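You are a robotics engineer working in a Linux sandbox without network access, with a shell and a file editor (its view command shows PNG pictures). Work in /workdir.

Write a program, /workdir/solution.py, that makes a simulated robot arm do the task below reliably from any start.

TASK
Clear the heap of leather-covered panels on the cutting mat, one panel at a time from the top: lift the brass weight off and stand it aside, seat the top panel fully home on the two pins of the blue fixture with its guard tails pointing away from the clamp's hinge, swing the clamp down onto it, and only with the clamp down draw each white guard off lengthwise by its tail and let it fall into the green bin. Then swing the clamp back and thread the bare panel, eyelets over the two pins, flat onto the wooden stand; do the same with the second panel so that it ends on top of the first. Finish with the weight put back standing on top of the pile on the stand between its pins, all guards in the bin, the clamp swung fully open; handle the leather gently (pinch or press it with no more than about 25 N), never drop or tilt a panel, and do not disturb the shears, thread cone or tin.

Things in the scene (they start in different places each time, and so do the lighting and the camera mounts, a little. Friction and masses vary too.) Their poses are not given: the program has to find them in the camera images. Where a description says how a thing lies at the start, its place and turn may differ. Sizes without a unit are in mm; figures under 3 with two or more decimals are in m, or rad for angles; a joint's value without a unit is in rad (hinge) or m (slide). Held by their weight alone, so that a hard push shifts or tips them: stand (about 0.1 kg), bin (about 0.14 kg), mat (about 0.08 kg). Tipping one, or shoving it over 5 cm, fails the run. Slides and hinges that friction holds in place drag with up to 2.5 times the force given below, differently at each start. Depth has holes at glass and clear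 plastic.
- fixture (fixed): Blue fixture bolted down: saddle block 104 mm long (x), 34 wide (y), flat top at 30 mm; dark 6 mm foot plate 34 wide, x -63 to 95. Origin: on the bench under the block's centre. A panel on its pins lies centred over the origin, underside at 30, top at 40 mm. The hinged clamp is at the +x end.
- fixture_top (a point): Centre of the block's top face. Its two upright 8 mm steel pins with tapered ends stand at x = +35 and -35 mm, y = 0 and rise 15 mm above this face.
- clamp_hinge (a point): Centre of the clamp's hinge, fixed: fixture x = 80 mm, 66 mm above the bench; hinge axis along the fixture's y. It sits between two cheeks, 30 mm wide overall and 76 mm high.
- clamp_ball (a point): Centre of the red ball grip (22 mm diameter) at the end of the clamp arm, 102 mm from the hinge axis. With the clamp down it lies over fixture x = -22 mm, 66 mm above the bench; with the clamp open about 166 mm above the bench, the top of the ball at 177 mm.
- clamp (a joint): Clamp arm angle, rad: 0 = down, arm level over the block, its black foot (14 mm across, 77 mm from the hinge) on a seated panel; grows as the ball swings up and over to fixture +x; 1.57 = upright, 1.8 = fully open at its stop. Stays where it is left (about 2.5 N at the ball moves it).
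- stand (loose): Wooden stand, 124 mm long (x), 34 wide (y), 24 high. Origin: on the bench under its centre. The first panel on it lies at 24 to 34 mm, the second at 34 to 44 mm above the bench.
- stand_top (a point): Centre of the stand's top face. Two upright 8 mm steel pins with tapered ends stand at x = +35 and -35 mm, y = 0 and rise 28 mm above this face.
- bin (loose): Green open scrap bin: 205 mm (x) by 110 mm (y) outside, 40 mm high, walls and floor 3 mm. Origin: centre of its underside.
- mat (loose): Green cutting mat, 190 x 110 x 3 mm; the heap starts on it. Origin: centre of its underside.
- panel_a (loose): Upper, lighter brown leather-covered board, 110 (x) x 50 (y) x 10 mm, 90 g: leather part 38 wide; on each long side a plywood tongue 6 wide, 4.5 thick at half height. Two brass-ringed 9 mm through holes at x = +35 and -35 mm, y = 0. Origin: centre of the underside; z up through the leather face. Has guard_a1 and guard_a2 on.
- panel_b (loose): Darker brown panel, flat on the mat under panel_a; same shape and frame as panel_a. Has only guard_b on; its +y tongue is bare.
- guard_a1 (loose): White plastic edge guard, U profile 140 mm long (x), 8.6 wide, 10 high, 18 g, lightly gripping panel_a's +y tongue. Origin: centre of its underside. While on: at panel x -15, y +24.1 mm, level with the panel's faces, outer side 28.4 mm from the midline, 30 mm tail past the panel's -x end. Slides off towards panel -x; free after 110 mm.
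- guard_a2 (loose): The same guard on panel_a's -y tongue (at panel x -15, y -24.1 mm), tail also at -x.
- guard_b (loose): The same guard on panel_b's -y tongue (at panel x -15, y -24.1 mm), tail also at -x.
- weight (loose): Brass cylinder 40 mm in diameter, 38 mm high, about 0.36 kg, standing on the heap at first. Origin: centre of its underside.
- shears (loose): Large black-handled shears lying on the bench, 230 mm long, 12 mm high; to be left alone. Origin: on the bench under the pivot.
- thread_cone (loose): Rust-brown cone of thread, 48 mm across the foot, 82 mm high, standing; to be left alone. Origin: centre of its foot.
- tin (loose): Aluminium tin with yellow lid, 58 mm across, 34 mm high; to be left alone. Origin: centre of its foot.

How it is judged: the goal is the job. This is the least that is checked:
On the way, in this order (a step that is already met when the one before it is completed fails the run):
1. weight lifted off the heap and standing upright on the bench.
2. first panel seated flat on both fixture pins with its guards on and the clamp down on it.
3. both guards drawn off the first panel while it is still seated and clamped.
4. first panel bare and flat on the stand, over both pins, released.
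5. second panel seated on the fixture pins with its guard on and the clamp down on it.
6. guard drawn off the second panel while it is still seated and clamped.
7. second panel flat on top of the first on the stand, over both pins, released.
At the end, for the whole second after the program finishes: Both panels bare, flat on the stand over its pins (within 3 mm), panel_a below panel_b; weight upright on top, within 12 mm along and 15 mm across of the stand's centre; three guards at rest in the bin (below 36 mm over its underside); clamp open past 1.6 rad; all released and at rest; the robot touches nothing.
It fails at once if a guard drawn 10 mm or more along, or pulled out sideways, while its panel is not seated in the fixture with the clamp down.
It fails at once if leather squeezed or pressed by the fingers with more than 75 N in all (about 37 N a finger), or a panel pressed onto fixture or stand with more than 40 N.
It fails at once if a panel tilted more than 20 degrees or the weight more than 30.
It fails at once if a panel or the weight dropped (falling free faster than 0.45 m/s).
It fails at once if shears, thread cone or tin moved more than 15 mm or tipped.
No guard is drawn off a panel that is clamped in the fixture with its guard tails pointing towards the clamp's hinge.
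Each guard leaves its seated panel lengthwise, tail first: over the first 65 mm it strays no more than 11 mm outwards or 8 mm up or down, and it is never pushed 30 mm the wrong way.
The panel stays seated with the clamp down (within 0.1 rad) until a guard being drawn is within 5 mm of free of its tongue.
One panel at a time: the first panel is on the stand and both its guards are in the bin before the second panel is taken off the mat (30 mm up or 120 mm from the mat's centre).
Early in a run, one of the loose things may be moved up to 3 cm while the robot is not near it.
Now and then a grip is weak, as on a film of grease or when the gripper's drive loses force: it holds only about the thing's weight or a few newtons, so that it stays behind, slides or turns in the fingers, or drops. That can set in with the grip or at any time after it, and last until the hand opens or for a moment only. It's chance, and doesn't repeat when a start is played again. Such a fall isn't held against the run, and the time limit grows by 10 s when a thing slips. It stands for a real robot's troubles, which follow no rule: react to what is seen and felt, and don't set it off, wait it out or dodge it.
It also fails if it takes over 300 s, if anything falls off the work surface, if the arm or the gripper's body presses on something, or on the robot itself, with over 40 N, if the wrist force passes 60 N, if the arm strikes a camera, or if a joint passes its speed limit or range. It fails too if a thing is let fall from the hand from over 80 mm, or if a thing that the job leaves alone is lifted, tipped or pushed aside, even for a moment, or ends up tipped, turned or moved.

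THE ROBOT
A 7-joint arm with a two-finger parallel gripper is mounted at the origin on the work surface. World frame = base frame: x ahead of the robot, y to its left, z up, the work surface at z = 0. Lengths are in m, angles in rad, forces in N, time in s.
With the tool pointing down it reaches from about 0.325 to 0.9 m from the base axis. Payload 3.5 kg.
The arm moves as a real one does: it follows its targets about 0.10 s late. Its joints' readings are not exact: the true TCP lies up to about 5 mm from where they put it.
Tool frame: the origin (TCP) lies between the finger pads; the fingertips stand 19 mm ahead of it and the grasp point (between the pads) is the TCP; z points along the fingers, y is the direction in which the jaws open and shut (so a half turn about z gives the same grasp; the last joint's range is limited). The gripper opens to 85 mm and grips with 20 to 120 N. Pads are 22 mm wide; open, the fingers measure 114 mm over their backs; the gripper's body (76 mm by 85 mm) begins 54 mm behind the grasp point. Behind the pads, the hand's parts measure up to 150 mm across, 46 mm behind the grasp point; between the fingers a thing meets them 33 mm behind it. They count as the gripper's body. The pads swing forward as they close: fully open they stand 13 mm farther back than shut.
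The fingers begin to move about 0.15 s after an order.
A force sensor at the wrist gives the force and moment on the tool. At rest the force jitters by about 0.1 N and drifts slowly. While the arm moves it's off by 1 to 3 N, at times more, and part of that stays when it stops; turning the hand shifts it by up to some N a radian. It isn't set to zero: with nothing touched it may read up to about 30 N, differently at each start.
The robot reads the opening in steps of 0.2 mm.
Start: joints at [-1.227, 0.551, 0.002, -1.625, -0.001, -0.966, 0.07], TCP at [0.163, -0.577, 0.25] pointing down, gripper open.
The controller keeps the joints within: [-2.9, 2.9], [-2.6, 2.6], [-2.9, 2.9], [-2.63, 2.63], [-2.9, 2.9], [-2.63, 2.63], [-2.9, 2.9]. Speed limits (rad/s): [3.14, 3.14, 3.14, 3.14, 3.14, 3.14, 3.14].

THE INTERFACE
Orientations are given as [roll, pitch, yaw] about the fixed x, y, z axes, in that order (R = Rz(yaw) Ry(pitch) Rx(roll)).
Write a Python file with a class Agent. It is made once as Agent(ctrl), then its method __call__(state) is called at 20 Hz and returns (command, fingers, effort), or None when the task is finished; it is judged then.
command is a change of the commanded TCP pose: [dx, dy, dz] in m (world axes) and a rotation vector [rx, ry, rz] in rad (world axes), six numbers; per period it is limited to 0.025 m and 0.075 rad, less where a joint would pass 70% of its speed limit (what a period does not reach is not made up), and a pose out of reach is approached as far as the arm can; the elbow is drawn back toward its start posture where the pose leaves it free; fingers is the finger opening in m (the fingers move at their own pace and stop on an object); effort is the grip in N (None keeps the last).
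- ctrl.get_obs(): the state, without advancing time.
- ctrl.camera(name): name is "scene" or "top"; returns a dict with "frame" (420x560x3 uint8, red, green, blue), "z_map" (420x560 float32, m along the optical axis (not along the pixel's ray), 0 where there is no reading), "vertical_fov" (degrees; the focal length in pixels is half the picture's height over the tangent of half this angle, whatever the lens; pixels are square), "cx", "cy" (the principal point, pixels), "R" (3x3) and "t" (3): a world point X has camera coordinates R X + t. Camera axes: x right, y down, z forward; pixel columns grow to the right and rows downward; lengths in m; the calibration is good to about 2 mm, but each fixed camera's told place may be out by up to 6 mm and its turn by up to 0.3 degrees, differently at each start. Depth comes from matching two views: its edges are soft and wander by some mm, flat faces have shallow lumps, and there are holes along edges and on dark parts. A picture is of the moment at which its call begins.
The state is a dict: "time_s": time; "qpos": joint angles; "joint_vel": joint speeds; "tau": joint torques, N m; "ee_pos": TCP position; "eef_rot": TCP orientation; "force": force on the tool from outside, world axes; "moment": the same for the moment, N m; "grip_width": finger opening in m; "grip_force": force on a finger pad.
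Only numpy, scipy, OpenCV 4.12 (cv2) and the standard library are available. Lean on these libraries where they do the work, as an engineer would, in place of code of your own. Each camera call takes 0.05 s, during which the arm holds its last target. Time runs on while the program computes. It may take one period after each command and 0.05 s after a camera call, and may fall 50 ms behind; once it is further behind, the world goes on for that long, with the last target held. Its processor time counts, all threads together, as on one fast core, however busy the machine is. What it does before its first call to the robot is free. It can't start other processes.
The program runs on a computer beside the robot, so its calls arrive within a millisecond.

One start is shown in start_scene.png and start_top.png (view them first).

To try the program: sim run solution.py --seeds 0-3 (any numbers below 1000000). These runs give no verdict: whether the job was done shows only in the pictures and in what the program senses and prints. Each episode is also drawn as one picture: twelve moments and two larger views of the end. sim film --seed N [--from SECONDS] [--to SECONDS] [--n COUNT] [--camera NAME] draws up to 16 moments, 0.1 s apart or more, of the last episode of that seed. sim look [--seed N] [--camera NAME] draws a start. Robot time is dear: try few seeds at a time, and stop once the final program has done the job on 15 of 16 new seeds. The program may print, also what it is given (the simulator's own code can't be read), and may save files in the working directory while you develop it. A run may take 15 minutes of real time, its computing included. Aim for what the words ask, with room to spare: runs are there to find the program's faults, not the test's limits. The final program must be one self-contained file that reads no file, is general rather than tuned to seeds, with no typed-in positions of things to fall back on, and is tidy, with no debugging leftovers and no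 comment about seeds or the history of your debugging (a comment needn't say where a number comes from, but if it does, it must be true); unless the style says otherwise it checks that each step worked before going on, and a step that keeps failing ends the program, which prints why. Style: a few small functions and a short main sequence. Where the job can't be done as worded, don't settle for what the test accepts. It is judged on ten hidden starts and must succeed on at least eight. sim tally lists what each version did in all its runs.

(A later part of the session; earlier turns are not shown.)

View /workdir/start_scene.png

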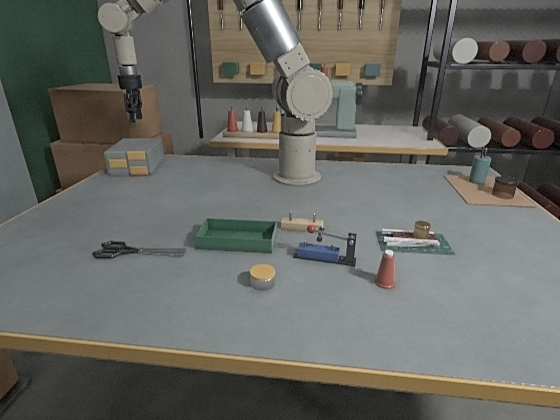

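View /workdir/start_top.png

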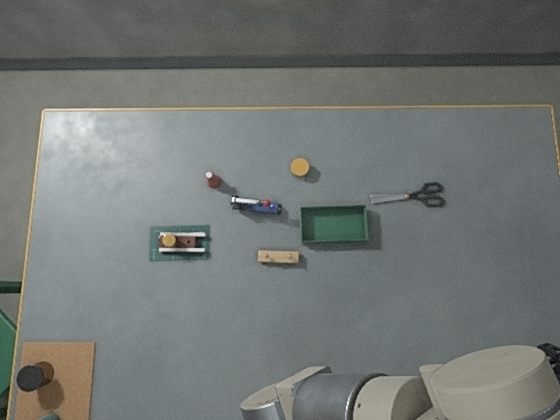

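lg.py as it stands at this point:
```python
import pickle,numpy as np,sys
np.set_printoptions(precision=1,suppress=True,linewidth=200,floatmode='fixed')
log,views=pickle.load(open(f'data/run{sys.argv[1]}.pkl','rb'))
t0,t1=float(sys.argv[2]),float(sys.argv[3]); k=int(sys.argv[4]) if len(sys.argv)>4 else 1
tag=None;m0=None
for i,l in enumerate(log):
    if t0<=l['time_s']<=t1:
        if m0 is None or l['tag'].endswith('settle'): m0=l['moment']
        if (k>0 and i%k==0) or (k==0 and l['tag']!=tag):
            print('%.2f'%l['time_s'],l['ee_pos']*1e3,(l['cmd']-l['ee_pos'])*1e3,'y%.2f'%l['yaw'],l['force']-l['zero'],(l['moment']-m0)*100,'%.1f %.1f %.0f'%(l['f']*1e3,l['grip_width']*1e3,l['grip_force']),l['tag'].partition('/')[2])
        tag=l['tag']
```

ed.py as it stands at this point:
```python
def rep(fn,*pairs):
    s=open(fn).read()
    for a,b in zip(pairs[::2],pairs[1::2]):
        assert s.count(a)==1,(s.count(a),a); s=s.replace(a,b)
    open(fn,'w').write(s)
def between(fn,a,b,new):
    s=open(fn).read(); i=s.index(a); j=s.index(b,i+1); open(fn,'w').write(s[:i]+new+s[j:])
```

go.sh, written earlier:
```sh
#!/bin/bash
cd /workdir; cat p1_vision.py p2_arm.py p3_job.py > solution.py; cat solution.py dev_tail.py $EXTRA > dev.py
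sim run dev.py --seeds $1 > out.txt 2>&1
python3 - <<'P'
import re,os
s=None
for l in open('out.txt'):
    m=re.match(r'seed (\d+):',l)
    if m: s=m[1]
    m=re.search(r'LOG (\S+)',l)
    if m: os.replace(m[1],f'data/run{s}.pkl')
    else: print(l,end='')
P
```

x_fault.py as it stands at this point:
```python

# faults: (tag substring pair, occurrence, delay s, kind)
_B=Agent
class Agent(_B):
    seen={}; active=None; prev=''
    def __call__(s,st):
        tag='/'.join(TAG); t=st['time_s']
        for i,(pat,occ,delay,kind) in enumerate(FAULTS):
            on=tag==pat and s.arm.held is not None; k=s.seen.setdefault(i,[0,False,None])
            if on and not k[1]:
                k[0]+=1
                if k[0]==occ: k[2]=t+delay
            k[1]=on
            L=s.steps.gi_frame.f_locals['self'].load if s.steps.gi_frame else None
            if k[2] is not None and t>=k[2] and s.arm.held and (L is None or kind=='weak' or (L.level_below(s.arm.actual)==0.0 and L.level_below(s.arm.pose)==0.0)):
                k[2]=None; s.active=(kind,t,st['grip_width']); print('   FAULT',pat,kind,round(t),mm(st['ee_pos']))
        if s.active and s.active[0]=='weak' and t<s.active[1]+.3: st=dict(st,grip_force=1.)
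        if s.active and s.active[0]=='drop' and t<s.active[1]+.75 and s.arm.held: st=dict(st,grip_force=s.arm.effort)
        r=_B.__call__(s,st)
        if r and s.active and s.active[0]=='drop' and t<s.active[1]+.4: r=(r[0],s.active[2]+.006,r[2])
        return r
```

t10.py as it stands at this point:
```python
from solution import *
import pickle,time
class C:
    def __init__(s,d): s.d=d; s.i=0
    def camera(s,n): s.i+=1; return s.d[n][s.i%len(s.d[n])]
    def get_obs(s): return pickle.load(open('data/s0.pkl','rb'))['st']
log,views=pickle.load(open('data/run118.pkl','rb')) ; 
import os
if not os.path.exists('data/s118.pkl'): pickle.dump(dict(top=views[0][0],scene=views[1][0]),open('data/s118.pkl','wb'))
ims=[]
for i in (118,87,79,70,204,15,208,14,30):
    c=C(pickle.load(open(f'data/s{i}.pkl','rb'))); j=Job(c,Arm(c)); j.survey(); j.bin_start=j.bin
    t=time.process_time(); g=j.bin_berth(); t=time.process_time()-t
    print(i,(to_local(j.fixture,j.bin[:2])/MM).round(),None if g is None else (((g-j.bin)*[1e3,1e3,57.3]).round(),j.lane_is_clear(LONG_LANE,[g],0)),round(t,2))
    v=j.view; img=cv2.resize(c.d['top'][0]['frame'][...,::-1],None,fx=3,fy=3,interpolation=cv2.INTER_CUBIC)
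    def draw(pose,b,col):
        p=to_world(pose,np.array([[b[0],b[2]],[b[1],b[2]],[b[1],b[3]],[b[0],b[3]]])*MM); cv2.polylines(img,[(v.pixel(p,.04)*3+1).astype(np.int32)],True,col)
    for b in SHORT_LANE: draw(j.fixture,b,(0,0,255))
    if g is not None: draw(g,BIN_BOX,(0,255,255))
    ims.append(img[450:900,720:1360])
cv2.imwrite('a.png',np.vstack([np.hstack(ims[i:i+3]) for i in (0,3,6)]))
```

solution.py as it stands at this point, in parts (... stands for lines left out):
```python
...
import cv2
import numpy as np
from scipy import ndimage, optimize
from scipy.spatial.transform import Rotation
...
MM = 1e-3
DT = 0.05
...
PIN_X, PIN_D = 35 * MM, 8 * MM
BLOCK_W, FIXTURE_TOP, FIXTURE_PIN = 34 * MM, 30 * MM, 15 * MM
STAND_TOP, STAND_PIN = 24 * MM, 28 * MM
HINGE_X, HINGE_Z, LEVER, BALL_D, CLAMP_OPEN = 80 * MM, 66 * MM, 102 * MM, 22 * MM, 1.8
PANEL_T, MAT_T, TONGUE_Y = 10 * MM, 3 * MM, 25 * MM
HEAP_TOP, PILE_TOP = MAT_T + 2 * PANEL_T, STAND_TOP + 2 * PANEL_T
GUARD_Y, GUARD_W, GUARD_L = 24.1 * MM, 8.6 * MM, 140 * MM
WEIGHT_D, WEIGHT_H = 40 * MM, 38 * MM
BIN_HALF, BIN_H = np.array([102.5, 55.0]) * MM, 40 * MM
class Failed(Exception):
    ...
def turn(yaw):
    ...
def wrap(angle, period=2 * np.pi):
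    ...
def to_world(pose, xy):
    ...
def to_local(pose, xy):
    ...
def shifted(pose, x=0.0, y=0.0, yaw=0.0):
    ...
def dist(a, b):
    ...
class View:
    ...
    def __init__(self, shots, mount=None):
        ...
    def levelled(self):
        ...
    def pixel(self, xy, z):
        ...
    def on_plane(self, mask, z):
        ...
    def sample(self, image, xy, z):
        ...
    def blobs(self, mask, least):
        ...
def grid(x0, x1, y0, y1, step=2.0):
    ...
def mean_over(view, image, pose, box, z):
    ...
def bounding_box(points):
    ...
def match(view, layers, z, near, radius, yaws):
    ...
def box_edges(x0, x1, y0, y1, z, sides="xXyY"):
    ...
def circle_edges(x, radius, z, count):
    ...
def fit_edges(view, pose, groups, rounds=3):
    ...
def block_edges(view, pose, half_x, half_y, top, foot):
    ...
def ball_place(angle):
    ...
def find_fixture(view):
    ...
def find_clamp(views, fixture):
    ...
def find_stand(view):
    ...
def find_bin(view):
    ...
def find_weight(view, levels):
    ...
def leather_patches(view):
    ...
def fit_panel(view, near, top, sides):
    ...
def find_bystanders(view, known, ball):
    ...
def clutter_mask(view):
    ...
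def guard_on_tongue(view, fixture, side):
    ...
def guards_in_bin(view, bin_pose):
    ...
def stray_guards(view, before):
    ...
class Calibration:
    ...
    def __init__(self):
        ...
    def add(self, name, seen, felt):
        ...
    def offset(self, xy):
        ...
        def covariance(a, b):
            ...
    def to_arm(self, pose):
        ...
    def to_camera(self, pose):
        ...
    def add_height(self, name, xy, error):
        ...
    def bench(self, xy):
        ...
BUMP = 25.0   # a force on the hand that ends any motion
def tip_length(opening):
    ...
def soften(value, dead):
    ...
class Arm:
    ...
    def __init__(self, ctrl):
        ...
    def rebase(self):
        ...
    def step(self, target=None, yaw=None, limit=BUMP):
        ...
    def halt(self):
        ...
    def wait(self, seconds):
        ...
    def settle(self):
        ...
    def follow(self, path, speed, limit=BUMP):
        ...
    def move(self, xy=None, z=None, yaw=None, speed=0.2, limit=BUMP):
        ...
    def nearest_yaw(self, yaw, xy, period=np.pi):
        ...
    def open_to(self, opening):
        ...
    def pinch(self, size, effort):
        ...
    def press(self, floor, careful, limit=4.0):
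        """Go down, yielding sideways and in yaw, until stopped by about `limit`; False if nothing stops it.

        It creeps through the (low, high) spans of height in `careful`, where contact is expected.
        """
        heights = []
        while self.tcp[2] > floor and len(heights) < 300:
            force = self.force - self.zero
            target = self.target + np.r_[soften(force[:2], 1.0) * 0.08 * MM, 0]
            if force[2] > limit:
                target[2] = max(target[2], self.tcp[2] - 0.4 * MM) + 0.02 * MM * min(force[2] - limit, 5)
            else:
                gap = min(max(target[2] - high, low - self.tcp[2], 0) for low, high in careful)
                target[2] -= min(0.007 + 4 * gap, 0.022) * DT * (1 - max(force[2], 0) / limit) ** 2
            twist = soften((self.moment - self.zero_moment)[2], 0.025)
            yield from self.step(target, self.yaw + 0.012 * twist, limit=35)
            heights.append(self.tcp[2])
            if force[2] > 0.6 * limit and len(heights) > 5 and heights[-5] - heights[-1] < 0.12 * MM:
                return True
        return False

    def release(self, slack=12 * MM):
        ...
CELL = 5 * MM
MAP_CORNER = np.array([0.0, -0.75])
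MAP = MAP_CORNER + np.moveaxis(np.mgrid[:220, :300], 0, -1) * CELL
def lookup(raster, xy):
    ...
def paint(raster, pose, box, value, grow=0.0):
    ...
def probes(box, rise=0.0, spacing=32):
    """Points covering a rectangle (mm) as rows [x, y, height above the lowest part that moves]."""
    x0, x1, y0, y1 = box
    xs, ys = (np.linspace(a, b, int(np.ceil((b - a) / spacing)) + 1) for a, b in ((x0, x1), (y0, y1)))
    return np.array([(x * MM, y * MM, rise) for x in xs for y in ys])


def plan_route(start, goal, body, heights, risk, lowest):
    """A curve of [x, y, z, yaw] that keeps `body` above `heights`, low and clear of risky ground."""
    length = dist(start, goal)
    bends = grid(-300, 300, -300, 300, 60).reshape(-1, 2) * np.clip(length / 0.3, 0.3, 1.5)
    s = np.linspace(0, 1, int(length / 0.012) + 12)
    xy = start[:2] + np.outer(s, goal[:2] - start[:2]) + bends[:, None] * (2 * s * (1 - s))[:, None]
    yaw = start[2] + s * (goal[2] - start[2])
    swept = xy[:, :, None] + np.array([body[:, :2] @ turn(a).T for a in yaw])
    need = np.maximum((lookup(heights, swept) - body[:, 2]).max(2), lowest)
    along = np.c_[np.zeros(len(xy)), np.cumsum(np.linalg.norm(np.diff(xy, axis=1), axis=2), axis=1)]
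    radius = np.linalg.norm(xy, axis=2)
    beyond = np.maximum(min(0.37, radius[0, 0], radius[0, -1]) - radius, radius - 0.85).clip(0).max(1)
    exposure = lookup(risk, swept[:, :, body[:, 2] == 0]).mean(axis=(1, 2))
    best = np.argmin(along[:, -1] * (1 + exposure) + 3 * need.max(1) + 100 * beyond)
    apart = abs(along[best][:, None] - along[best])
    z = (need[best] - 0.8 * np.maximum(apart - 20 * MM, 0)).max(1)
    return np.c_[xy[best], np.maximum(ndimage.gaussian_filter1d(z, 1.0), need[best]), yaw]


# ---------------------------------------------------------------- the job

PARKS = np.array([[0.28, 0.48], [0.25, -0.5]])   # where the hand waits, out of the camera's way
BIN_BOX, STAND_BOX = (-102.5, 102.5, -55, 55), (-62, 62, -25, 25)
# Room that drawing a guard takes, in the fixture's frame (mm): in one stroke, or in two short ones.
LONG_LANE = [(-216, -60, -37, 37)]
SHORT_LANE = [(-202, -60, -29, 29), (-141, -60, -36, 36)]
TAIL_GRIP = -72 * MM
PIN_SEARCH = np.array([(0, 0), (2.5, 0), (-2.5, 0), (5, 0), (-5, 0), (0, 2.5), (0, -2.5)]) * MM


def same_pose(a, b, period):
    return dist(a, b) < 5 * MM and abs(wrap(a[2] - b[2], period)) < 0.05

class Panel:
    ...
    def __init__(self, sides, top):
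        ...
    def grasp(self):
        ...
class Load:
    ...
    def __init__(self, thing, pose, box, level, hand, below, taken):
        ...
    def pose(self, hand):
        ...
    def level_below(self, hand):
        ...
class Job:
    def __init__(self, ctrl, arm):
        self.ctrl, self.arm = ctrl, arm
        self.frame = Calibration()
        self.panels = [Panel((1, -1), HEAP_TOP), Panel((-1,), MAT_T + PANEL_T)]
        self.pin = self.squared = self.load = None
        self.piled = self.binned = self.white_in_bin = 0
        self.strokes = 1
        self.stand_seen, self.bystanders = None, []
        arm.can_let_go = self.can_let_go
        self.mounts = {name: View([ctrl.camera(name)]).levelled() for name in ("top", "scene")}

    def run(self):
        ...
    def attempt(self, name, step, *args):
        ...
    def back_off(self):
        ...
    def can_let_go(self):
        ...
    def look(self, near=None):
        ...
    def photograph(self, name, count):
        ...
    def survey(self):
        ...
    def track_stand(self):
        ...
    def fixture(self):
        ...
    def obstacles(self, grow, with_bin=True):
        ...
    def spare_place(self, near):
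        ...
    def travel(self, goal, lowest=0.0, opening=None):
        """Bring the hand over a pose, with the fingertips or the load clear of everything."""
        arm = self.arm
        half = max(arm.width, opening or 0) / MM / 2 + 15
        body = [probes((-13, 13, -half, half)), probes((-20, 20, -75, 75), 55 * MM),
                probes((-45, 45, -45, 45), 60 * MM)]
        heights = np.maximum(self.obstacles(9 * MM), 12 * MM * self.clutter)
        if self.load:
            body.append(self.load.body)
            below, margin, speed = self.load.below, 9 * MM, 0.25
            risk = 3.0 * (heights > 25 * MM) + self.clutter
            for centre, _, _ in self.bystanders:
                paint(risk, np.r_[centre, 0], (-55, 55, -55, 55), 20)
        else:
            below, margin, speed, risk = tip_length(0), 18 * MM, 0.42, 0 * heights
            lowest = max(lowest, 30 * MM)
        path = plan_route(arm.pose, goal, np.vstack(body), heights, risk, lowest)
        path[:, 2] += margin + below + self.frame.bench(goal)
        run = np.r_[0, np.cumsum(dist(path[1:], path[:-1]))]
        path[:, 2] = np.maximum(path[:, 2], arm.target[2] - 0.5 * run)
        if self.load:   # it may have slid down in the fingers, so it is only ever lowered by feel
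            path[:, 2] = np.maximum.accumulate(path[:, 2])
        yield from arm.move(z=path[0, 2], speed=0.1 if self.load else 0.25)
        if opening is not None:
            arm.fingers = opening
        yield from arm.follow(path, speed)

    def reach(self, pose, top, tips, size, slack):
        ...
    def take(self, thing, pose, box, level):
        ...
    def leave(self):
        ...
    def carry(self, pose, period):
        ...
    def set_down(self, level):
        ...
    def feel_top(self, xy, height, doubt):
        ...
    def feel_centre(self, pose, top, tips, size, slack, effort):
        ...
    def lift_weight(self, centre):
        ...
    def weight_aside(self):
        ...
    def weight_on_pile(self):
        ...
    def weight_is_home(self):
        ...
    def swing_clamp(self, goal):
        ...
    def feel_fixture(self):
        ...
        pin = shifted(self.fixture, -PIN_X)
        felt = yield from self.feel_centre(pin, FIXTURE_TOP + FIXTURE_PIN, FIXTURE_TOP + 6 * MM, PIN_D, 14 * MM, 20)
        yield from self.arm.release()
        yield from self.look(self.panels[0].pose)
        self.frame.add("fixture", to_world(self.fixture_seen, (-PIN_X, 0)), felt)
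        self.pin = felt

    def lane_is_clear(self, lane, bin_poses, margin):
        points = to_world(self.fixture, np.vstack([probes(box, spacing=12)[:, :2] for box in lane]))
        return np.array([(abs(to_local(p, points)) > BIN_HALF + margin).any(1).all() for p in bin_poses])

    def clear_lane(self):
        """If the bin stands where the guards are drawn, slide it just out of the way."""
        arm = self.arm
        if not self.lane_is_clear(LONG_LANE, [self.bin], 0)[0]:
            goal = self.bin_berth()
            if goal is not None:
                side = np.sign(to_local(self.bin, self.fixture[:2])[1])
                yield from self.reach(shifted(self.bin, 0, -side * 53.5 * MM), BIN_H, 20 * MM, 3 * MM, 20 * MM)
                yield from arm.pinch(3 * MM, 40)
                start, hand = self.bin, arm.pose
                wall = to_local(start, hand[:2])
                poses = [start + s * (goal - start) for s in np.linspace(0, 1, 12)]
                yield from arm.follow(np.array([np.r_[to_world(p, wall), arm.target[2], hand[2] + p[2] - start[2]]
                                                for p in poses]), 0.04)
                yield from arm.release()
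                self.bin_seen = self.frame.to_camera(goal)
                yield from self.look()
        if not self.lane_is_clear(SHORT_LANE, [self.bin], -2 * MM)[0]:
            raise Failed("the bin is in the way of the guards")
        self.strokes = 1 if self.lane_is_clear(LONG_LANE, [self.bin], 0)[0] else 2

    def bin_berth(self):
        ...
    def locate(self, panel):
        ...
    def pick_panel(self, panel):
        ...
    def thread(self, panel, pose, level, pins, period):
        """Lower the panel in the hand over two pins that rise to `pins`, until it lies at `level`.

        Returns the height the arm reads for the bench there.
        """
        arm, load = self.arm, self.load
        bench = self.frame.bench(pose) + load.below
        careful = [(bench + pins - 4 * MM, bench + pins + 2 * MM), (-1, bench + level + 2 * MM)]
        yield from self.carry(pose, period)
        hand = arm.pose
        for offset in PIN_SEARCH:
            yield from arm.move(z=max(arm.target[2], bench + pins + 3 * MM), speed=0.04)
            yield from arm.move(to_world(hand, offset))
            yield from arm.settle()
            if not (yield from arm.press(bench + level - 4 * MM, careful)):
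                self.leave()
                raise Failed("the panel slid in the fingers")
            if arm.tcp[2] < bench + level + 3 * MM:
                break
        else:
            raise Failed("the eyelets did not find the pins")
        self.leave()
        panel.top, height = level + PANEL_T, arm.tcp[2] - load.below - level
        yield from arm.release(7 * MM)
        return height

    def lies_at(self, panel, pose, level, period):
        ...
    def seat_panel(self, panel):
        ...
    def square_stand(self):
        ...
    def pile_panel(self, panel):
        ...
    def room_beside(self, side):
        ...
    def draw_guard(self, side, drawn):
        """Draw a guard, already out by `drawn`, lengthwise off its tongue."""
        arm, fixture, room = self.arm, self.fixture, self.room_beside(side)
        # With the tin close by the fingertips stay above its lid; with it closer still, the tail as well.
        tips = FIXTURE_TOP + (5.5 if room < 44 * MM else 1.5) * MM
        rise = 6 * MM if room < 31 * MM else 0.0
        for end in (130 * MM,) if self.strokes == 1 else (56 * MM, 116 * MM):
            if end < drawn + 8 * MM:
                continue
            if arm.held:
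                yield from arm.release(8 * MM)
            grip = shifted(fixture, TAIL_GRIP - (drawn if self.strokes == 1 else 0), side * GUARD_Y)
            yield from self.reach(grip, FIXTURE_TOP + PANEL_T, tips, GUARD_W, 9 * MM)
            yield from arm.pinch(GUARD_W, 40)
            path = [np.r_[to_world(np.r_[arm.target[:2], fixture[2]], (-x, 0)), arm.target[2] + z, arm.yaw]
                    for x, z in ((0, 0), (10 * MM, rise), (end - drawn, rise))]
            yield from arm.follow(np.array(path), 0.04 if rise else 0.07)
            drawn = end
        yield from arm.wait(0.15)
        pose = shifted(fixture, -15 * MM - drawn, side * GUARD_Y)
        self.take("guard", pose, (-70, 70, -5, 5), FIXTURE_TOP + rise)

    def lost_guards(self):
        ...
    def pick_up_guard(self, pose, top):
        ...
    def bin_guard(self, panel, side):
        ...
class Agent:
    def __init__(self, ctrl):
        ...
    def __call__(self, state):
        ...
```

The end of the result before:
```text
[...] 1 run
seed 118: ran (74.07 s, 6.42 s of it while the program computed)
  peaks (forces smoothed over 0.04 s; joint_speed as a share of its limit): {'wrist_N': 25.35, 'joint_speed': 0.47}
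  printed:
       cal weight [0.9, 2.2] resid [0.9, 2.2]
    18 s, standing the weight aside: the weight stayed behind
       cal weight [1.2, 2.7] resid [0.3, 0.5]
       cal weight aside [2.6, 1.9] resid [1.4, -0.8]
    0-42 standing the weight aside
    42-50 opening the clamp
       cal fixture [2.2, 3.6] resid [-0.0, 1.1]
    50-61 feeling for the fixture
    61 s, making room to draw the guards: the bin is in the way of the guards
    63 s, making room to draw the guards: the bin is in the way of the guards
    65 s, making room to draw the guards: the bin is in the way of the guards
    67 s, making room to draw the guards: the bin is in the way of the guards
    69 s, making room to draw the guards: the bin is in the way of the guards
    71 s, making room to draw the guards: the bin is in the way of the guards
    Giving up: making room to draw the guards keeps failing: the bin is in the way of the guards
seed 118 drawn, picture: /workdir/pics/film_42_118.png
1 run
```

```bash
cd /workdir; python3 lg.py 118 17.3 20 2 | cut -c1-150; python3 lg.py 181 50 58 0 | cut -c1-150; python3 lg.py 181 91 93.3 2 | cut -c1-150; python3 lg.py 181 108 112 4 | cut -c1-150; python3 - <<'E'
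from solution import *
import pickle
log,views=pickle.load(open('data/run181.pkl','rb'))
for s,t in views[::2]:
    v=View(s); print(t,[(c.round(4)) for c,r,h in find_bystanders(v,np.array([[.0,0]]),(np.zeros(2),0))])
E
```

View /workdir/pics/film_41_181.png

```text
17.33 [456.0 234.0  56.3] [1.2 0.1 5.2] y-1.68 [-0.2  0.2 -4.0] [0.0 0.0 0.0] 33.0 38.6 36 lift_weight
17.43 [456.7 234.1  60.2] [0.5 0.0 1.6] y-1.68 [-0.2 -0.2 -3.9] [-1.8 -2.5 -0.0] 33.0 38.4 36 lift_weight
17.53 [457.4 234.4  62.1] [-0.2 -0.3 -0.3] y-1.68 [ 0.0  0.1 -3.9] [-1.0 -5.5 -0.5] 33.0 38.4 36 lift_weight
17.63 [457.3 234.3  62.1] [-0.1 -0.2 -0.3] y-1.68 [ 0.3  0.8 -0.5] [ 14.7 -18.3   0.0] 33.0 38.4 36 lift_weight
17.73 [457.3 234.3  62.1] [-0.1 -0.2  0.7] y-1.68 [-0.2  1.2  2.3] [19.4 -5.0  0.5] 33.0 38.4 36 
17.83 [457.2 234.3  62.2] [ 0.0 -0.1  3.6] y-1.68 [ 0.7  0.6 -3.2] [  8.1 -16.3   0.3] 33.0 38.4 36 
17.93 [456.5 233.6  63.6] [0.7 0.5 5.2] y-1.68 [-0.1  0.3 -4.4] [-2.2 -0.1 -0.5] 33.0 38.4 36 
18.03 [457.0 233.9  67.2] [0.2 0.3 2.6] y-1.68 [-0.5 -0.1 -3.9] [-2.1 -2.0 -0.5] 33.0 38.2 36 
18.13 [457.6 234.2  69.9] [-0.4 -0.1 -0.1] y-1.68 [-0.1  0.3 -3.6] [0.0 0.0 0.0] 33.0 38.2 36 set_down/settle
18.23 [457.3 234.2  70.1] [-0.1 -0.1 -0.3] y-1.68 [ 0.2  0.1 -4.0] [0.0 0.0 0.0] 33.0 38.2 36 set_down/settle
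18.33 [456.7 233.9  69.7] [0.5 0.2 0.1] y-1.68 [ 0.1 -0.1 -4.2] [0.0 0.0 0.0] 33.0 38.2 36 set_down/settle
18.43 [456.8 233.9  69.6] [ 0.4  0.2 -0.9] y-1.68 [ 0.0  0.2 -0.1] [ 1.1 -1.7  0.8] 33.0 38.2 36 set_down/press
18.53 [457.2 234.1  69.5] [ 0.0  0.1 -2.8] y-1.68 [-0.2 -0.0  0.4] [ 0.6 -1.2  0.1] 33.0 38.2 36 set_down/press
18.63 [457.4 234.3  68.2] [-0.2 -0.2 -3.5] y-1.68 [-0.4 -0.1  0.0] [ 0.7 -2.5  1.1] 33.0 38.2 36 set_down/press
18.73 [457.3 234.2  66.1] [-0.1 -0.1 -3.5] y-1.68 [-0.7 -0.1  0.1] [ 0.2 -1.8  0.0] 33.0 38.2 36 set_down/press
18.83 [457.4 234.2  65.5] [-0.8 -0.1 -0.1] y-1.68 [-6.1  1.2 32.9] [ 17.6 120.4  -0.3] 33.0 38.2 39 set_down/press
18.93 [457.3 234.2  65.7] [-1.1 -0.0 -0.0] y-1.68 [-1.5  0.3 11.7] [ 6.4 27.9  0.6] 33.0 38.2 37 set_down/press
19.03 [457.2 234.3  65.8] [-0.5 -0.0 -0.1] y-1.68 [ 1.3 -0.2  3.6] [ -3.3 -30.7   1.2] 33.0 38.2 36 set_down/release
19.13 [457.2 234.3  65.8] [ 0.1 -0.0 -0.0] y-1.68 [ 0.9 -0.0  5.7] [  1.4 -22.8   1.0] 33.0 38.2 37 set_down/release
19.23 [457.3 234.3  65.7] [-0.0 -0.0  0.0] y-1.68 [-1.1  0.3  8.1] [ 6.7 15.8  1.5] 50.2 38.2 37 set_down/release
19.33 [457.3 234.3  65.8] [-0.0 -0.0  0.0] y-1.68 [-0.7  0.4  7.6] [8.5 8.2 1.4] 50.2 38.2 37 set_down/release
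19.43 [456.9 234.0  65.5] [0.4 0.3 1.0] y-1.68 [-0.1 -0.2  4.2] [ 0.3 -0.5  1.0] 50.2 49.9 0 
19.53 [456.9 234.0  65.7] [0.2 0.2 7.5] y-1.68 [-0.1  0.1  3.9] [ 0.5 -0.1  1.2] 50.2 50.2 0 
19.63 [456.6 233.8  68.7] [ 0.4  0.3 14.3] y-1.68 [0.1 0.2 3.1] [ 0.8 -2.1  0.1] 50.2 50.2 0 
19.73 [456.0 233.8  77.7] [ 0.9  0.2 14.6] y-1.68 [-0.1  0.1  3.7] [0.4 0.4 0.2] 50.2 50.2 0 
19.83 [457.1 234.1  88.8] [-0.2 -0.1  6.6] y-1.68 [-0.6  0.5  4.9] [ 0.2 -0.9  0.0] 50.2 50.2 0 
19.93 [457.9 234.5  96.1] [-1.1 -0.5  1.1] y-1.68 [0.2 0.1 5.2] [ 1.6 -2.1  0.7] 50.2 50.2 0 look/travel
50.00 [610.6 338.6 114.0] [ 0.0  0.0 12.0] y1.30 [ 0.4  0.2 -1.3] [0.0 0.0 0.0] 49.8 55.4 21 thread/travel
51.80 [673.7 107.7 151.8] [ 2.0  3.6 -0.2] y1.61 [ 0.6  0.7 -2.3] [0.0 0.0 0.0] 49.8 55.2 21 thread/settle
52.35 [675.6 111.3 151.7] [ 0.2  0.1 -1.2] y1.61 [ 0.0 -0.1  0.1] [ 0.1 -1.2  0.2] 49.8 55.2 21 thread/press
91.05 [702.3  44.2  53.9] [0.1 0.0 0.2] y1.61 [-0.6 -0.5  0.2] [0.0 0.0 0.0] 17.6 17.6 0 draw_guard/pinch/settle
91.15 [702.2  44.2  53.5] [0.2 0.1 0.5] y1.61 [-0.6 -0.5  0.1] [0.0 0.0 0.0] 17.6 17.6 0 draw_guard/pinch/settle
91.25 [702.1  44.2  53.5] [0.3 0.0 0.6] y1.61 [-0.0  0.0 -0.0] [ 0.9  0.2 -0.2] 16.3 17.6 0 draw_guard/pinch
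91.35 [702.3  44.2  53.8] [0.1 0.0 0.3] y1.61 [0.1 0.1 0.0] [ 0.2 -0.4 -1.0] 13.7 17.6 0 draw_guard/pinch
91.45 [702.4  44.2  54.0] [0.0 0.0 0.1] y1.61 [ 0.0 -0.0  0.2] [ 0.5 -0.4 -1.0] 11.1 16.4 0 draw_guard/pinch
91.55 [702.4  44.2  54.0] [0.0 0.0 0.0] y1.61 [ 0.0 -0.1  0.0] [ 0.4 -0.3 -0.2] 8.5 13.8 0 draw_guard/pinch
91.65 [702.4  44.2  54.1] [0.0 0.0 0.0] y1.61 [ 0.0 -0.1  0.1] [ 0.5 -1.3 -0.5] 5.9 11.1 0 draw_guard/pinch
91.75 [702.4  44.2  54.1] [-0.0  0.0  0.0] y1.61 [ 0.1 -0.2 -0.2] [-0.1  1.1 -0.3] 3.3 8.6 1 draw_guard/pinch
91.85 [702.5  44.2  54.2] [-0.1  0.0 -0.1] y1.61 [ 0.1 -0.1  0.3] [ 0.2 -0.8 -0.8] 1.6 6.7 38 draw_guard/pinch
91.95 [702.5  44.2  54.2] [-0.1  0.0 -0.1] y1.61 [ 0.1 -0.1  0.4] [ 1.2 -3.4 -0.3] 1.6 6.7 39 draw_guard/pinch
92.05 [702.5  44.2  54.2] [-0.1 -1.1  0.6] y1.61 [ 0.3 -0.1  0.5] [ 1.9 -3.8 -0.8] 1.6 6.7 40 draw_guard
92.15 [702.5  44.2  54.2] [ 0.1 -4.2  2.4] y1.61 [ 0.3  0.3 -0.2] [ 5.1 -6.3 -1.4] 1.6 6.7 40 draw_guard
92.25 [702.4  42.4  55.1] [ 0.3 -5.8  3.6] y1.61 [ 0.0  0.0 -0.5] [ 1.3 -0.3 -0.1] 1.6 11.8 40 draw_guard
92.35 [702.9  37.8  57.8] [-0.1 -4.8  2.2] y1.61 [-0.1 -0.4  0.1] [ 0.5 -1.5 -0.7] 1.6 12.6 40 draw_guard
92.45 [703.2  34.1  60.1] [-0.2 -5.1  0.0] y1.61 [-0.1 -0.2  0.1] [-0.0 -0.8 -0.6] 1.6 12.6 40 draw_guard
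92.55 [703.4  30.6  60.6] [-0.2 -5.7 -0.5] y1.61 [0.0 0.2 0.3] [ 1.4 -1.0 -0.9] 1.6 12.6 40 draw_guard
92.65 [703.0  26.6  60.2] [ 0.2 -5.6 -0.1] y1.61 [ 0.1 -0.0  0.1] [0.3 0.6 0.1] 1.6 6.7 40 draw_guard
92.75 [703.2  22.6  60.1] [ 0.0 -1.3  2.7] y1.61 [ 0.1 -0.2 -0.3] [ 0.6 -0.8 -0.3] 1.6 1.5 0 
92.85 [702.6  19.9  60.5] [ 0.6  2.3 10.3] y1.61 [ 0.2 -0.9 -0.9] [-4.2 -0.1 -0.1] 1.6 1.5 0 
92.95 [701.9  21.6  65.6] [ 1.3  1.7 13.8] y1.61 [-0.4  0.1 -1.2] [ 3.7  0.6 -0.0] 1.6 1.5 0 
93.05 [702.6  22.1  75.3] [ 0.5  2.1 12.1] y1.61 [ 0.6 -1.1 -0.2] [ 0.3 -0.8 -0.0] 1.6 1.5 0 
93.15 [703.5  23.3  85.0] [-0.4  1.3  5.2] y1.61 [ 0.3 -0.7  0.7] [ 0.9 -0.6 -0.2] 1.6 1.5 0 
93.25 [704.1  24.5  91.0] [-1.0  0.1  0.8] y1.61 [ 0.6 -0.0  0.5] [ 2.2 -1.2 -0.5] 1.6 1.5 0 look/travel
108.15 [702.4  44.2  54.1] [-0.0  0.0 -0.0] y1.61 [ 0.4 -0.8  0.2] [0.0 0.0 0.0] 17.6 17.6 0 draw_guard/pinch/settle
108.35 [702.6  44.3  54.3] [-0.2 -0.0 -0.2] y1.61 [-0.1  0.2 -0.0] [-0.5  0.9 -0.4] 13.7 17.6 0 draw_guard/pinch
108.55 [702.5  44.3  54.1] [-0.1 -0.0 -0.1] y1.61 [-0.0  0.1 -0.2] [-0.0  0.9  0.1] 8.5 13.8 0 draw_guard/pinch
108.75 [702.5  44.3  54.1] [-0.1 -0.0 -0.0] y1.61 [-0.2 -0.1  0.2] [-0.2  1.8 -0.6] 3.3 8.6 1 draw_guard/pinch
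108.95 [702.6  44.3  54.2] [-0.2 -0.0 -0.1] y1.61 [-0.1 -0.0  0.5] [ 1.3  2.0 -0.4] 1.6 6.7 39 draw_guard/pinch
109.15 [702.5  44.1  54.2] [ 0.1 -4.2  2.4] y1.61 [0.0 0.2 0.2] [ 3.9 -3.4 -1.0] 1.6 6.7 39 draw_guard
109.35 [701.7  40.3  56.1] [ 1.1 -7.3  4.0] y1.61 [ 0.2  3.1 -4.3] [42.6 -7.6 -6.1] 1.6 6.7 39 draw_guard
109.55 [702.4  31.3  59.7] [ 0.7 -6.4  0.4] y1.61 [-0.5  2.6 -5.9] [31.4  1.5 -0.9] 1.6 6.7 39 draw_guard
109.75 [703.0  22.6  59.9] [ 0.4 -5.6  0.2] y1.61 [-0.3  1.7 -4.9] [19.3  0.9 -0.6] 1.6 6.7 39 draw_guard
109.95 [703.6  14.5  60.2] [ 0.2 -5.5 -0.1] y1.61 [-0.5  1.4 -4.4] [14.1  0.7 -0.5] 1.6 6.7 39 draw_guard
110.15 [704.0   6.6  60.5] [ 0.0 -5.5 -0.4] y1.61 [-0.1  1.9 -3.4] [ 8.2  0.2 -0.1] 1.6 6.7 39 draw_guard
110.35 [704.4  -1.3  60.8] [-0.1 -5.6 -0.7] y1.61 [-0.5  1.5 -2.7] [ 4.3  0.8 -0.2] 1.6 6.7 39 draw_guard
110.55 [704.7  -9.4  60.5] [-0.0 -5.5 -0.4] y1.61 [-0.4  0.9 -1.7] [-1.4  0.0 -0.9] 1.6 6.7 39 draw_guard
110.75 [704.9 -17.4  60.3] [ 0.1 -5.5 -0.3] y1.61 [-0.8  0.4 -2.0] [-3.4 -0.3 -0.9] 1.6 6.7 39 draw_guard
110.95 [705.1 -25.3  60.2] [ 0.1 -5.5 -0.1] y1.61 [-0.3  0.7 -1.5] [-3.8 -0.6 -0.9] 1.6 6.7 39 draw_guard
111.15 [705.3 -33.4  60.2] [ 0.2 -5.5 -0.1] y1.61 [-0.1  0.5 -1.3] [-3.9  0.2 -0.6] 1.6 6.7 39 draw_guard
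111.35 [705.6 -41.4  60.2] [ 0.3 -5.4 -0.1] y1.61 [-0.0  0.5 -1.0] [-4.7  1.0 -0.5] 1.6 6.7 39 draw_guard
111.55 [705.8 -49.5  60.2] [ 0.3 -5.2 -0.1] y1.61 [-0.1  0.4 -0.8] [-4.9 -0.3 -0.7] 1.6 6.7 39 draw_guard
111.75 [706.2 -57.0  60.1] [ 0.3 -5.7 -0.0] y1.61 [-0.1  0.5 -1.1] [-3.9 -1.0 -0.6] 1.6 6.7 39 draw_guard
111.95 [706.5 -64.9  60.1] [ 0.3 -5.8  0.0] y1.61 [ 0.3  0.2 -1.1] [-4.1  0.5 -0.5] 1.6 6.7 39 draw_guard
 [array([ 0.7346, -0.0176]), array([0.7171, 0.258 ])]
standing the weight aside/look [array([ 0.7346, -0.0176]), array([0.7171, 0.258 ])]
standing the weight aside/look [array([ 0.7346, -0.0176]), array([0.7171, 0.258 ]), array([0.4654, 0.2951])]
feeling for the fixture/look [array([ 0.7346, -0.0176]), array([0.7161, 0.251 ]), array([0.4668, 0.296 ])]
closing the clamp/look [array([ 0.7346, -0.0176]), array([0.7161, 0.251 ]), array([0.4668, 0.296 ])]
binning a guard/look [array([ 0.7346, -0.0161]), array([0.7171, 0.2595]), array([0.4668, 0.2961])]
binning a guard/look [array([ 0.7346, -0.0176]), array([0.7171, 0.258 ]), array([0.4668, 0.296 ])]
binning a guard/look [array([ 0.7346, -0.0176]), array([0.7171, 0.258 ]), array([0.4668, 0.296 ])]
binning a guard/look [array([ 0.7346, -0.0176]), array([0.7187, 0.2581]), array([0.4666, 0.2961])]
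piling a panel on the stand/look [array([ 0.7346, -0.0176]), array([0.7161, 0.251 ]), array([0.4668, 0.2961])]
binning a guard/look [array([ 0.7346, -0.0176]), array([0.7165, 0.2582]), array([0.4668, 0.296 ])]
piling a panel on the stand/look [array([ 0.7346, -0.0176]), array([0.716 , 0.2513]), array([0.4668, 0.296 ])]
putting the weight on the pile/look [array([ 0.7346, -0.0176]), array([0.7162, 0.2517])]
```

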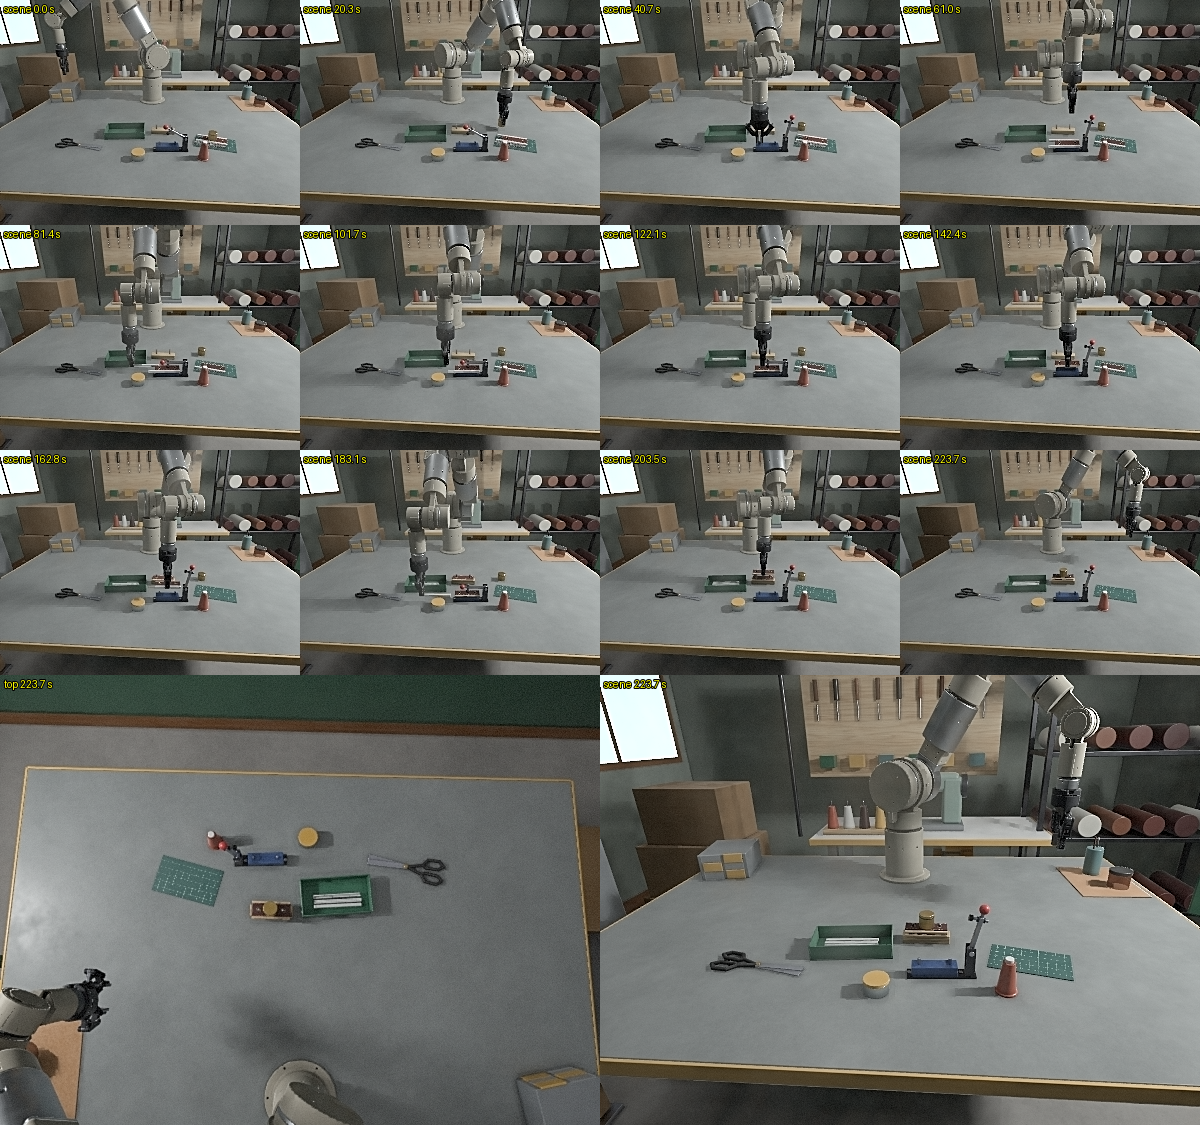

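```bash
cd /workdir; python3 - <<'E'
from ed import *
between('p2_arm.py','def plan_route','    swept =','''def plan_route(start, goal, body, heights, risk, lowest, height_cost):
    """A curve of [x, y, z, yaw] that keeps `body` above `heights`, low and clear of risky ground."""
    length = dist(start, goal)
    bends = grid(-200, 200, -200, 200, 40).reshape(-1, 2) * np.clip(length / 0.25, 0.3, 1.2)
    phase = np.linspace(0, np.pi, int(length / 0.012) + 16)
    s = (1 - np.cos(phase)) / 2
    xy = start[:2] + np.outer(s, goal[:2] - start[:2]) + bends[:, None] * np.sin(phase)[:, None]
    yaw = start[2] + s * (goal[2] - start[2])
''')
rep('p2_arm.py','+ 3 * need.max(1)','+ height_cost * need.max(1)','4 * gap, 0.022)','4 * gap, 0.017)',
'''    exposure = lookup(risk, swept[:, :, body[:, 2] == 0]).mean(axis=(1, 2))
    best = np.argmin(along[:, -1] * (1 + exposure) +''','''    exposure = lookup(risk, swept[:, 1:, body[:, 2] == 0]).mean(2)
    best = np.argmin((np.diff(along) * (1 + exposure)).sum(1) +''')
rep('p3_job.py','heights, risk, lowest)','heights, risk, lowest, 20 if self.load else 2)',
'''        if self.load:   # it may have slid down in the fingers, so it is only ever lowered by feel
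            path[:, 2] = np.maximum.accumulate(path[:, 2])
''','''        if self.load:   # it may have slid down in the fingers, so the last stretch down is left to feel
            path[:, 2] = np.minimum(np.maximum.accumulate(path[:, 2]), path[:, 2] + 25 * MM)
''',
'''# Room that drawing a guard takes, in the fixture's frame (mm): in one stroke, or in two short ones.
LONG_LANE = [(-216, -60, -37, 37)]
SHORT_LANE = [(-202, -60, -29, 29), (-141, -60, -36, 36)]
''','''STROKES = 130 * MM, 117 * MM   # how far a guard is drawn: with plenty to spare, or where room is short
''','        self.strokes = 1\n','        self.stroke = STROKES[0]\n',
'''            if arm.tcp[2] < bench + level + 3 * MM:
                break
''','''            short = arm.tcp[2] - bench - level
            if short < 8 * MM:
                break
''','''        yield from arm.release(7 * MM)
''','''        yield from arm.release(7 * MM)
        if short > 2.5 * MM:
            raise Failed("the panel was not felt to go fully home")
''')
between('p3_job.py','    def lane_is_clear','    # ---','''    def lane_is_clear(self, stroke, bin_poses, margin):
        """For each pose of the bin, whether it leaves room for the guards and fingers to be drawn back."""
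        lane = to_world(self.fixture, probes((-86 - stroke / MM, -60, -37, 37), spacing=12)[:, :2])
        return np.array([(abs(to_local(p, lane)) > BIN_HALF + margin).any(1).all() for p in bin_poses])

    def clear_lane(self):
        """If the bin stands where the guards are drawn, slide it just out of the way."""
        if not self.lane_is_clear(STROKES[0], [self.bin], 0)[0]:
            goal = self.bin_berth()
            if goal is not None:
                yield from self.slide_bin(goal)
                yield from self.look()
        strokes = [s for s in STROKES if self.lane_is_clear(s, [self.bin], -2 * MM)[0]]
        if not strokes:
            raise Failed("the bin blocks the guards' way out and has no room within 5 cm")
        self.stroke = strokes[0]

    def bin_berth(self):
        """The least shift and turn of the bin that clears the lane without touching anything."""
        own = np.zeros(MAP.shape[:2])
        paint(own, self.bin, BIN_BOX, 1, 16 * MM)
        taken = self.obstacles(3 * MM, with_bin=False) + (self.clutter & (own == 0))
        paint(taken, self.stand, (-20, 20, -36, 36), 1)   # room for the fingers
        outline = np.array(box_edges(-106, 106, -58, 58, 0))[:, :2]
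        now, origin = self.bin, self.frame.to_arm(self.bin_start)
        moves = np.array([np.r_[d, a] for d in grid(-44, 44, -44, 44, 4).reshape(-1, 2)
                          if max(np.hypot(*d), dist(now[:2] + d, origin)) < 44.5 * MM
                          for a in np.radians(np.arange(-60, 61, 6))])
        moves = moves[np.argsort(np.hypot(moves[:, 0], moves[:, 1]) + 0.08 * abs(moves[:, 2]))]
        for stroke in STROKES:
            for move in moves[self.lane_is_clear(stroke, now + moves, 3 * MM)]:
                swept = np.array([to_world(now + s * move, outline) for s in (0.25, 0.5, 0.75, 1)])
                if not lookup(taken, swept).any():
                    return now + move
        return None

    def slide_bin(self, goal):
        """Take the bin by the long wall away from the fixture and slide it to a pose."""
        arm, start = self.arm, self.bin
        side = -np.sign(to_local(start, self.fixture[:2])[1])
        yield from self.reach(shifted(start, 0, side * 53.5 * MM), BIN_H, 24 * MM, 3 * MM, 20 * MM)
        yield from arm.pinch(3 * MM, 40)
        wall = to_local(start, arm.target[:2])
        path = [np.r_[to_world(p, wall), arm.target[2], arm.yaw + p[2] - start[2]]
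                for p in np.linspace(start, goal, 12)]
        yield from arm.follow(np.array(path), 0.04)
        yield from arm.release()
        self.bin_seen = self.frame.to_camera(goal)

''')
between('p3_job.py','        for end in (130','        yield from arm.wait(0.15)','''        grip = shifted(fixture, TAIL_GRIP - drawn, side * GUARD_Y)
        yield from self.reach(grip, FIXTURE_TOP + PANEL_T, tips, GUARD_W, 9 * MM)
        yield from arm.pinch(GUARD_W, 40)
        path = [np.r_[to_world(np.r_[arm.target[:2], fixture[2]], (-x, 0)), arm.target[2] + z, arm.yaw]
                for x, z in ((0, 0), (10 * MM, rise), (self.stroke - drawn, rise))]
        yield from arm.follow(np.array(path), 0.04 if rise else 0.07)
''')
rep('p3_job.py','-15 * MM - drawn, side','-15 * MM - self.stroke, side')
rep('x_fault.py',"if k[2] is not None and t>=k[2] and s.arm.held and (L is None or kind=='weak' or (L.level_below(s.arm.actual)==0.0 and L.level_below(s.arm.pose)==0.0)):","if k[2] is not None and t>=k[2] and on and (L is None or kind=='weak' or L.level_below(s.arm.pose)==0.0):")
rep('t10.py','j.lane_is_clear(LONG_LANE,[g],0)','j.lane_is_clear(.13,[g],0)','for b in SHORT_LANE:','for b in [(-216,-60,-37,37)]:')
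E
cat p1_vision.py p2_arm.py p3_job.py > solution.py; python3 t10.py
(echo "FAULTS=[('binning a guard/travel',1,.35,'drop'),('binning a guard/draw_guard',2,.9,'drop'),('piling a panel on the stand/thread/travel',1,.4,'drop')]"; cat x_fault.py) > x1.py
EXTRA=x1.py ./go.sh 124; ./go.sh 70,110
```

```text
118 [-234.    6.] None 0.22
87 [-212.   27.] None 0.21
79 [-220.   41.] None 0.2
70 [-197.   66.] (array([-28., -12.,  12.]), array([ True])) 0.12
204 [-246.   59.] (array([-36.,   0.,   0.]), array([ True])) 0.12
15 [-308.   35.] (array([-28.,  -4.,   6.]), array([ True])) 0.12
208 [-220.   71.] (array([-24.,   0.,   0.]), array([ True])) 0.12
14 [-210.   66.] (array([-32.,   0.,  12.]), array([ True])) 0.13
30 [-222.   64.] (array([-36.,   0.,   0.]), array([ True])) 0.12
seed 124: ran (113.42 s, 0.42 s of it while the program computed)
  peaks (forces smoothed over 0.04 s; joint_speed as a share of its limit): {'wrist_N': 14.73, 'joint_speed': 0.42}
  printed:
       cal weight [-2.2, 5.6] resid [-2.2, 5.6]
       cal weight aside [-2.0, 5.0] resid [0.2, -0.6]
    0-26 standing the weight aside
    26-33 opening the clamp
       cal fixture [-1.7, 5.5] resid [0.2, 0.5]
    33-45 feeling for the fixture
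    45-45 making room to draw the guards
       thread off [0.0, -0.1] dz 0.0 tries 1
       cal panel [-1.9, 5.5] resid [0.2, 0.0]
    45-56 seating a panel
    56-64 closing the clamp
       FAULT binning a guard/travel drop 71 [655.0, -247.2, 64.3]
    72 s, binning a guard: it slipped out of the fingers
    79 s, binning a guard: the fingers closed to 2 mm instead of 9 mm
    87 s, binning a guard: the fingers closed to 2 mm instead of 9 mm
    95 s, binning a guard: the fingers closed to 2 mm instead of 9 mm
    104 s, binning a guard: the fingers closed to 2 mm instead of 9 mm
    112 s, binning a guard: the fingers closed to 2 mm instead of 9 mm
    Giving up: binning a guard keeps failing: the fingers closed to 2 mm instead of 9 mm
seed 124 drawn, picture: /workdir/pics/film_43_124.png
1 run
seed 70: ran (50.67 s, 0.72 s of it while the program computed)
  peaks (forces smoothed over 0.04 s; joint_speed as a share of its limit): {'wrist_N': 18.75, 'joint_speed': 0.42}
  printed:
       cal weight [-0.8, 2.8] resid [-0.8, 2.8]
       cal weight aside [0.1, 3.5] resid [0.9, 0.8]
    0-25 standing the weight aside
    25-32 opening the clamp
       cal fixture [0.2, 2.6] resid [0.6, -0.9]
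    32-43 feeling for the fixture
    43 s, making room to draw the guards: the bin blocks the guards' way out and has no room within 5 cm
    44 s, making room to draw the guards: the bin blocks the guards' way out and has no room within 5 cm
    46 s, making room to draw the guards: the bin blocks the guards' way out and has no room within 5 cm
    47 s, making room to draw the guards: the bin blocks the guards' way out and has no room within 5 cm
    48 s, making room to draw the guards: the bin blocks the guards' way out and has no room within 5 cm
    49 s, making room to draw the guards: the bin blocks the guards' way out and has no room within 5 cm
    Giving up: making room to draw the guards keeps failing: the bin blocks the guards' way out and has no room within 5 cm
seed 110: ran (163.23 s, 2.03 s of it while the program computed)
  peaks (forces smoothed over 0.04 s; joint_speed as a share of its limit): {'wrist_N': 16.4, 'joint_speed': 0.4}
  printed:
       cal weight [5.6, 3.6] resid [5.6, 3.6]
       cal weight aside [7.0, 4.6] resid [1.4, 1.0]
    0-26 standing the weight aside
    26-33 opening the clamp
       cal fixture [6.5, 4.1] resid [-0.7, -0.1]
    33-45 feeling for the fixture
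    45-45 making room to draw the guards
       thread off [-0.5, 0.3] dz 0.3 tries 1
       cal panel [6.6, 4.5] resid [0.6, 0.6]
    45-57 seating a panel
    57-66 closing the clamp
    66-77 binning a guard
    77-90 binning a guard
    90-99 opening the clamp
       thread off [0.1, -0.0] dz -0.4 tries 1
       cal stand [8.1, 3.7] resid [1.6, -0.4]
    99-123 piling a panel on the stand
       thread off [0.1, 0.5] dz -0.0 tries 1
       cal panel [7.4, 4.0] resid [1.1, -0.1]
    123-134 seating a panel
    134-144 closing the clamp
    155 s, binning a guard: the guard is not in the bin
    157 s, binning a guard: the guard is not in the bin
    158 s, binning a guard: the guard is not in the bin
    159 s, binning a guard: the guard is not in the bin
    160 s, binning a guard: the guard is not in the bin
    161 s, binning a guard: the guard is not in the bin
    Giving up: binning a guard keeps failing: the guard is not in the bin
seed 70 drawn, picture: /workdir/pics/film_45_70.png
seed 110 drawn, picture: /workdir/pics/film_45_110.png
2 run
```

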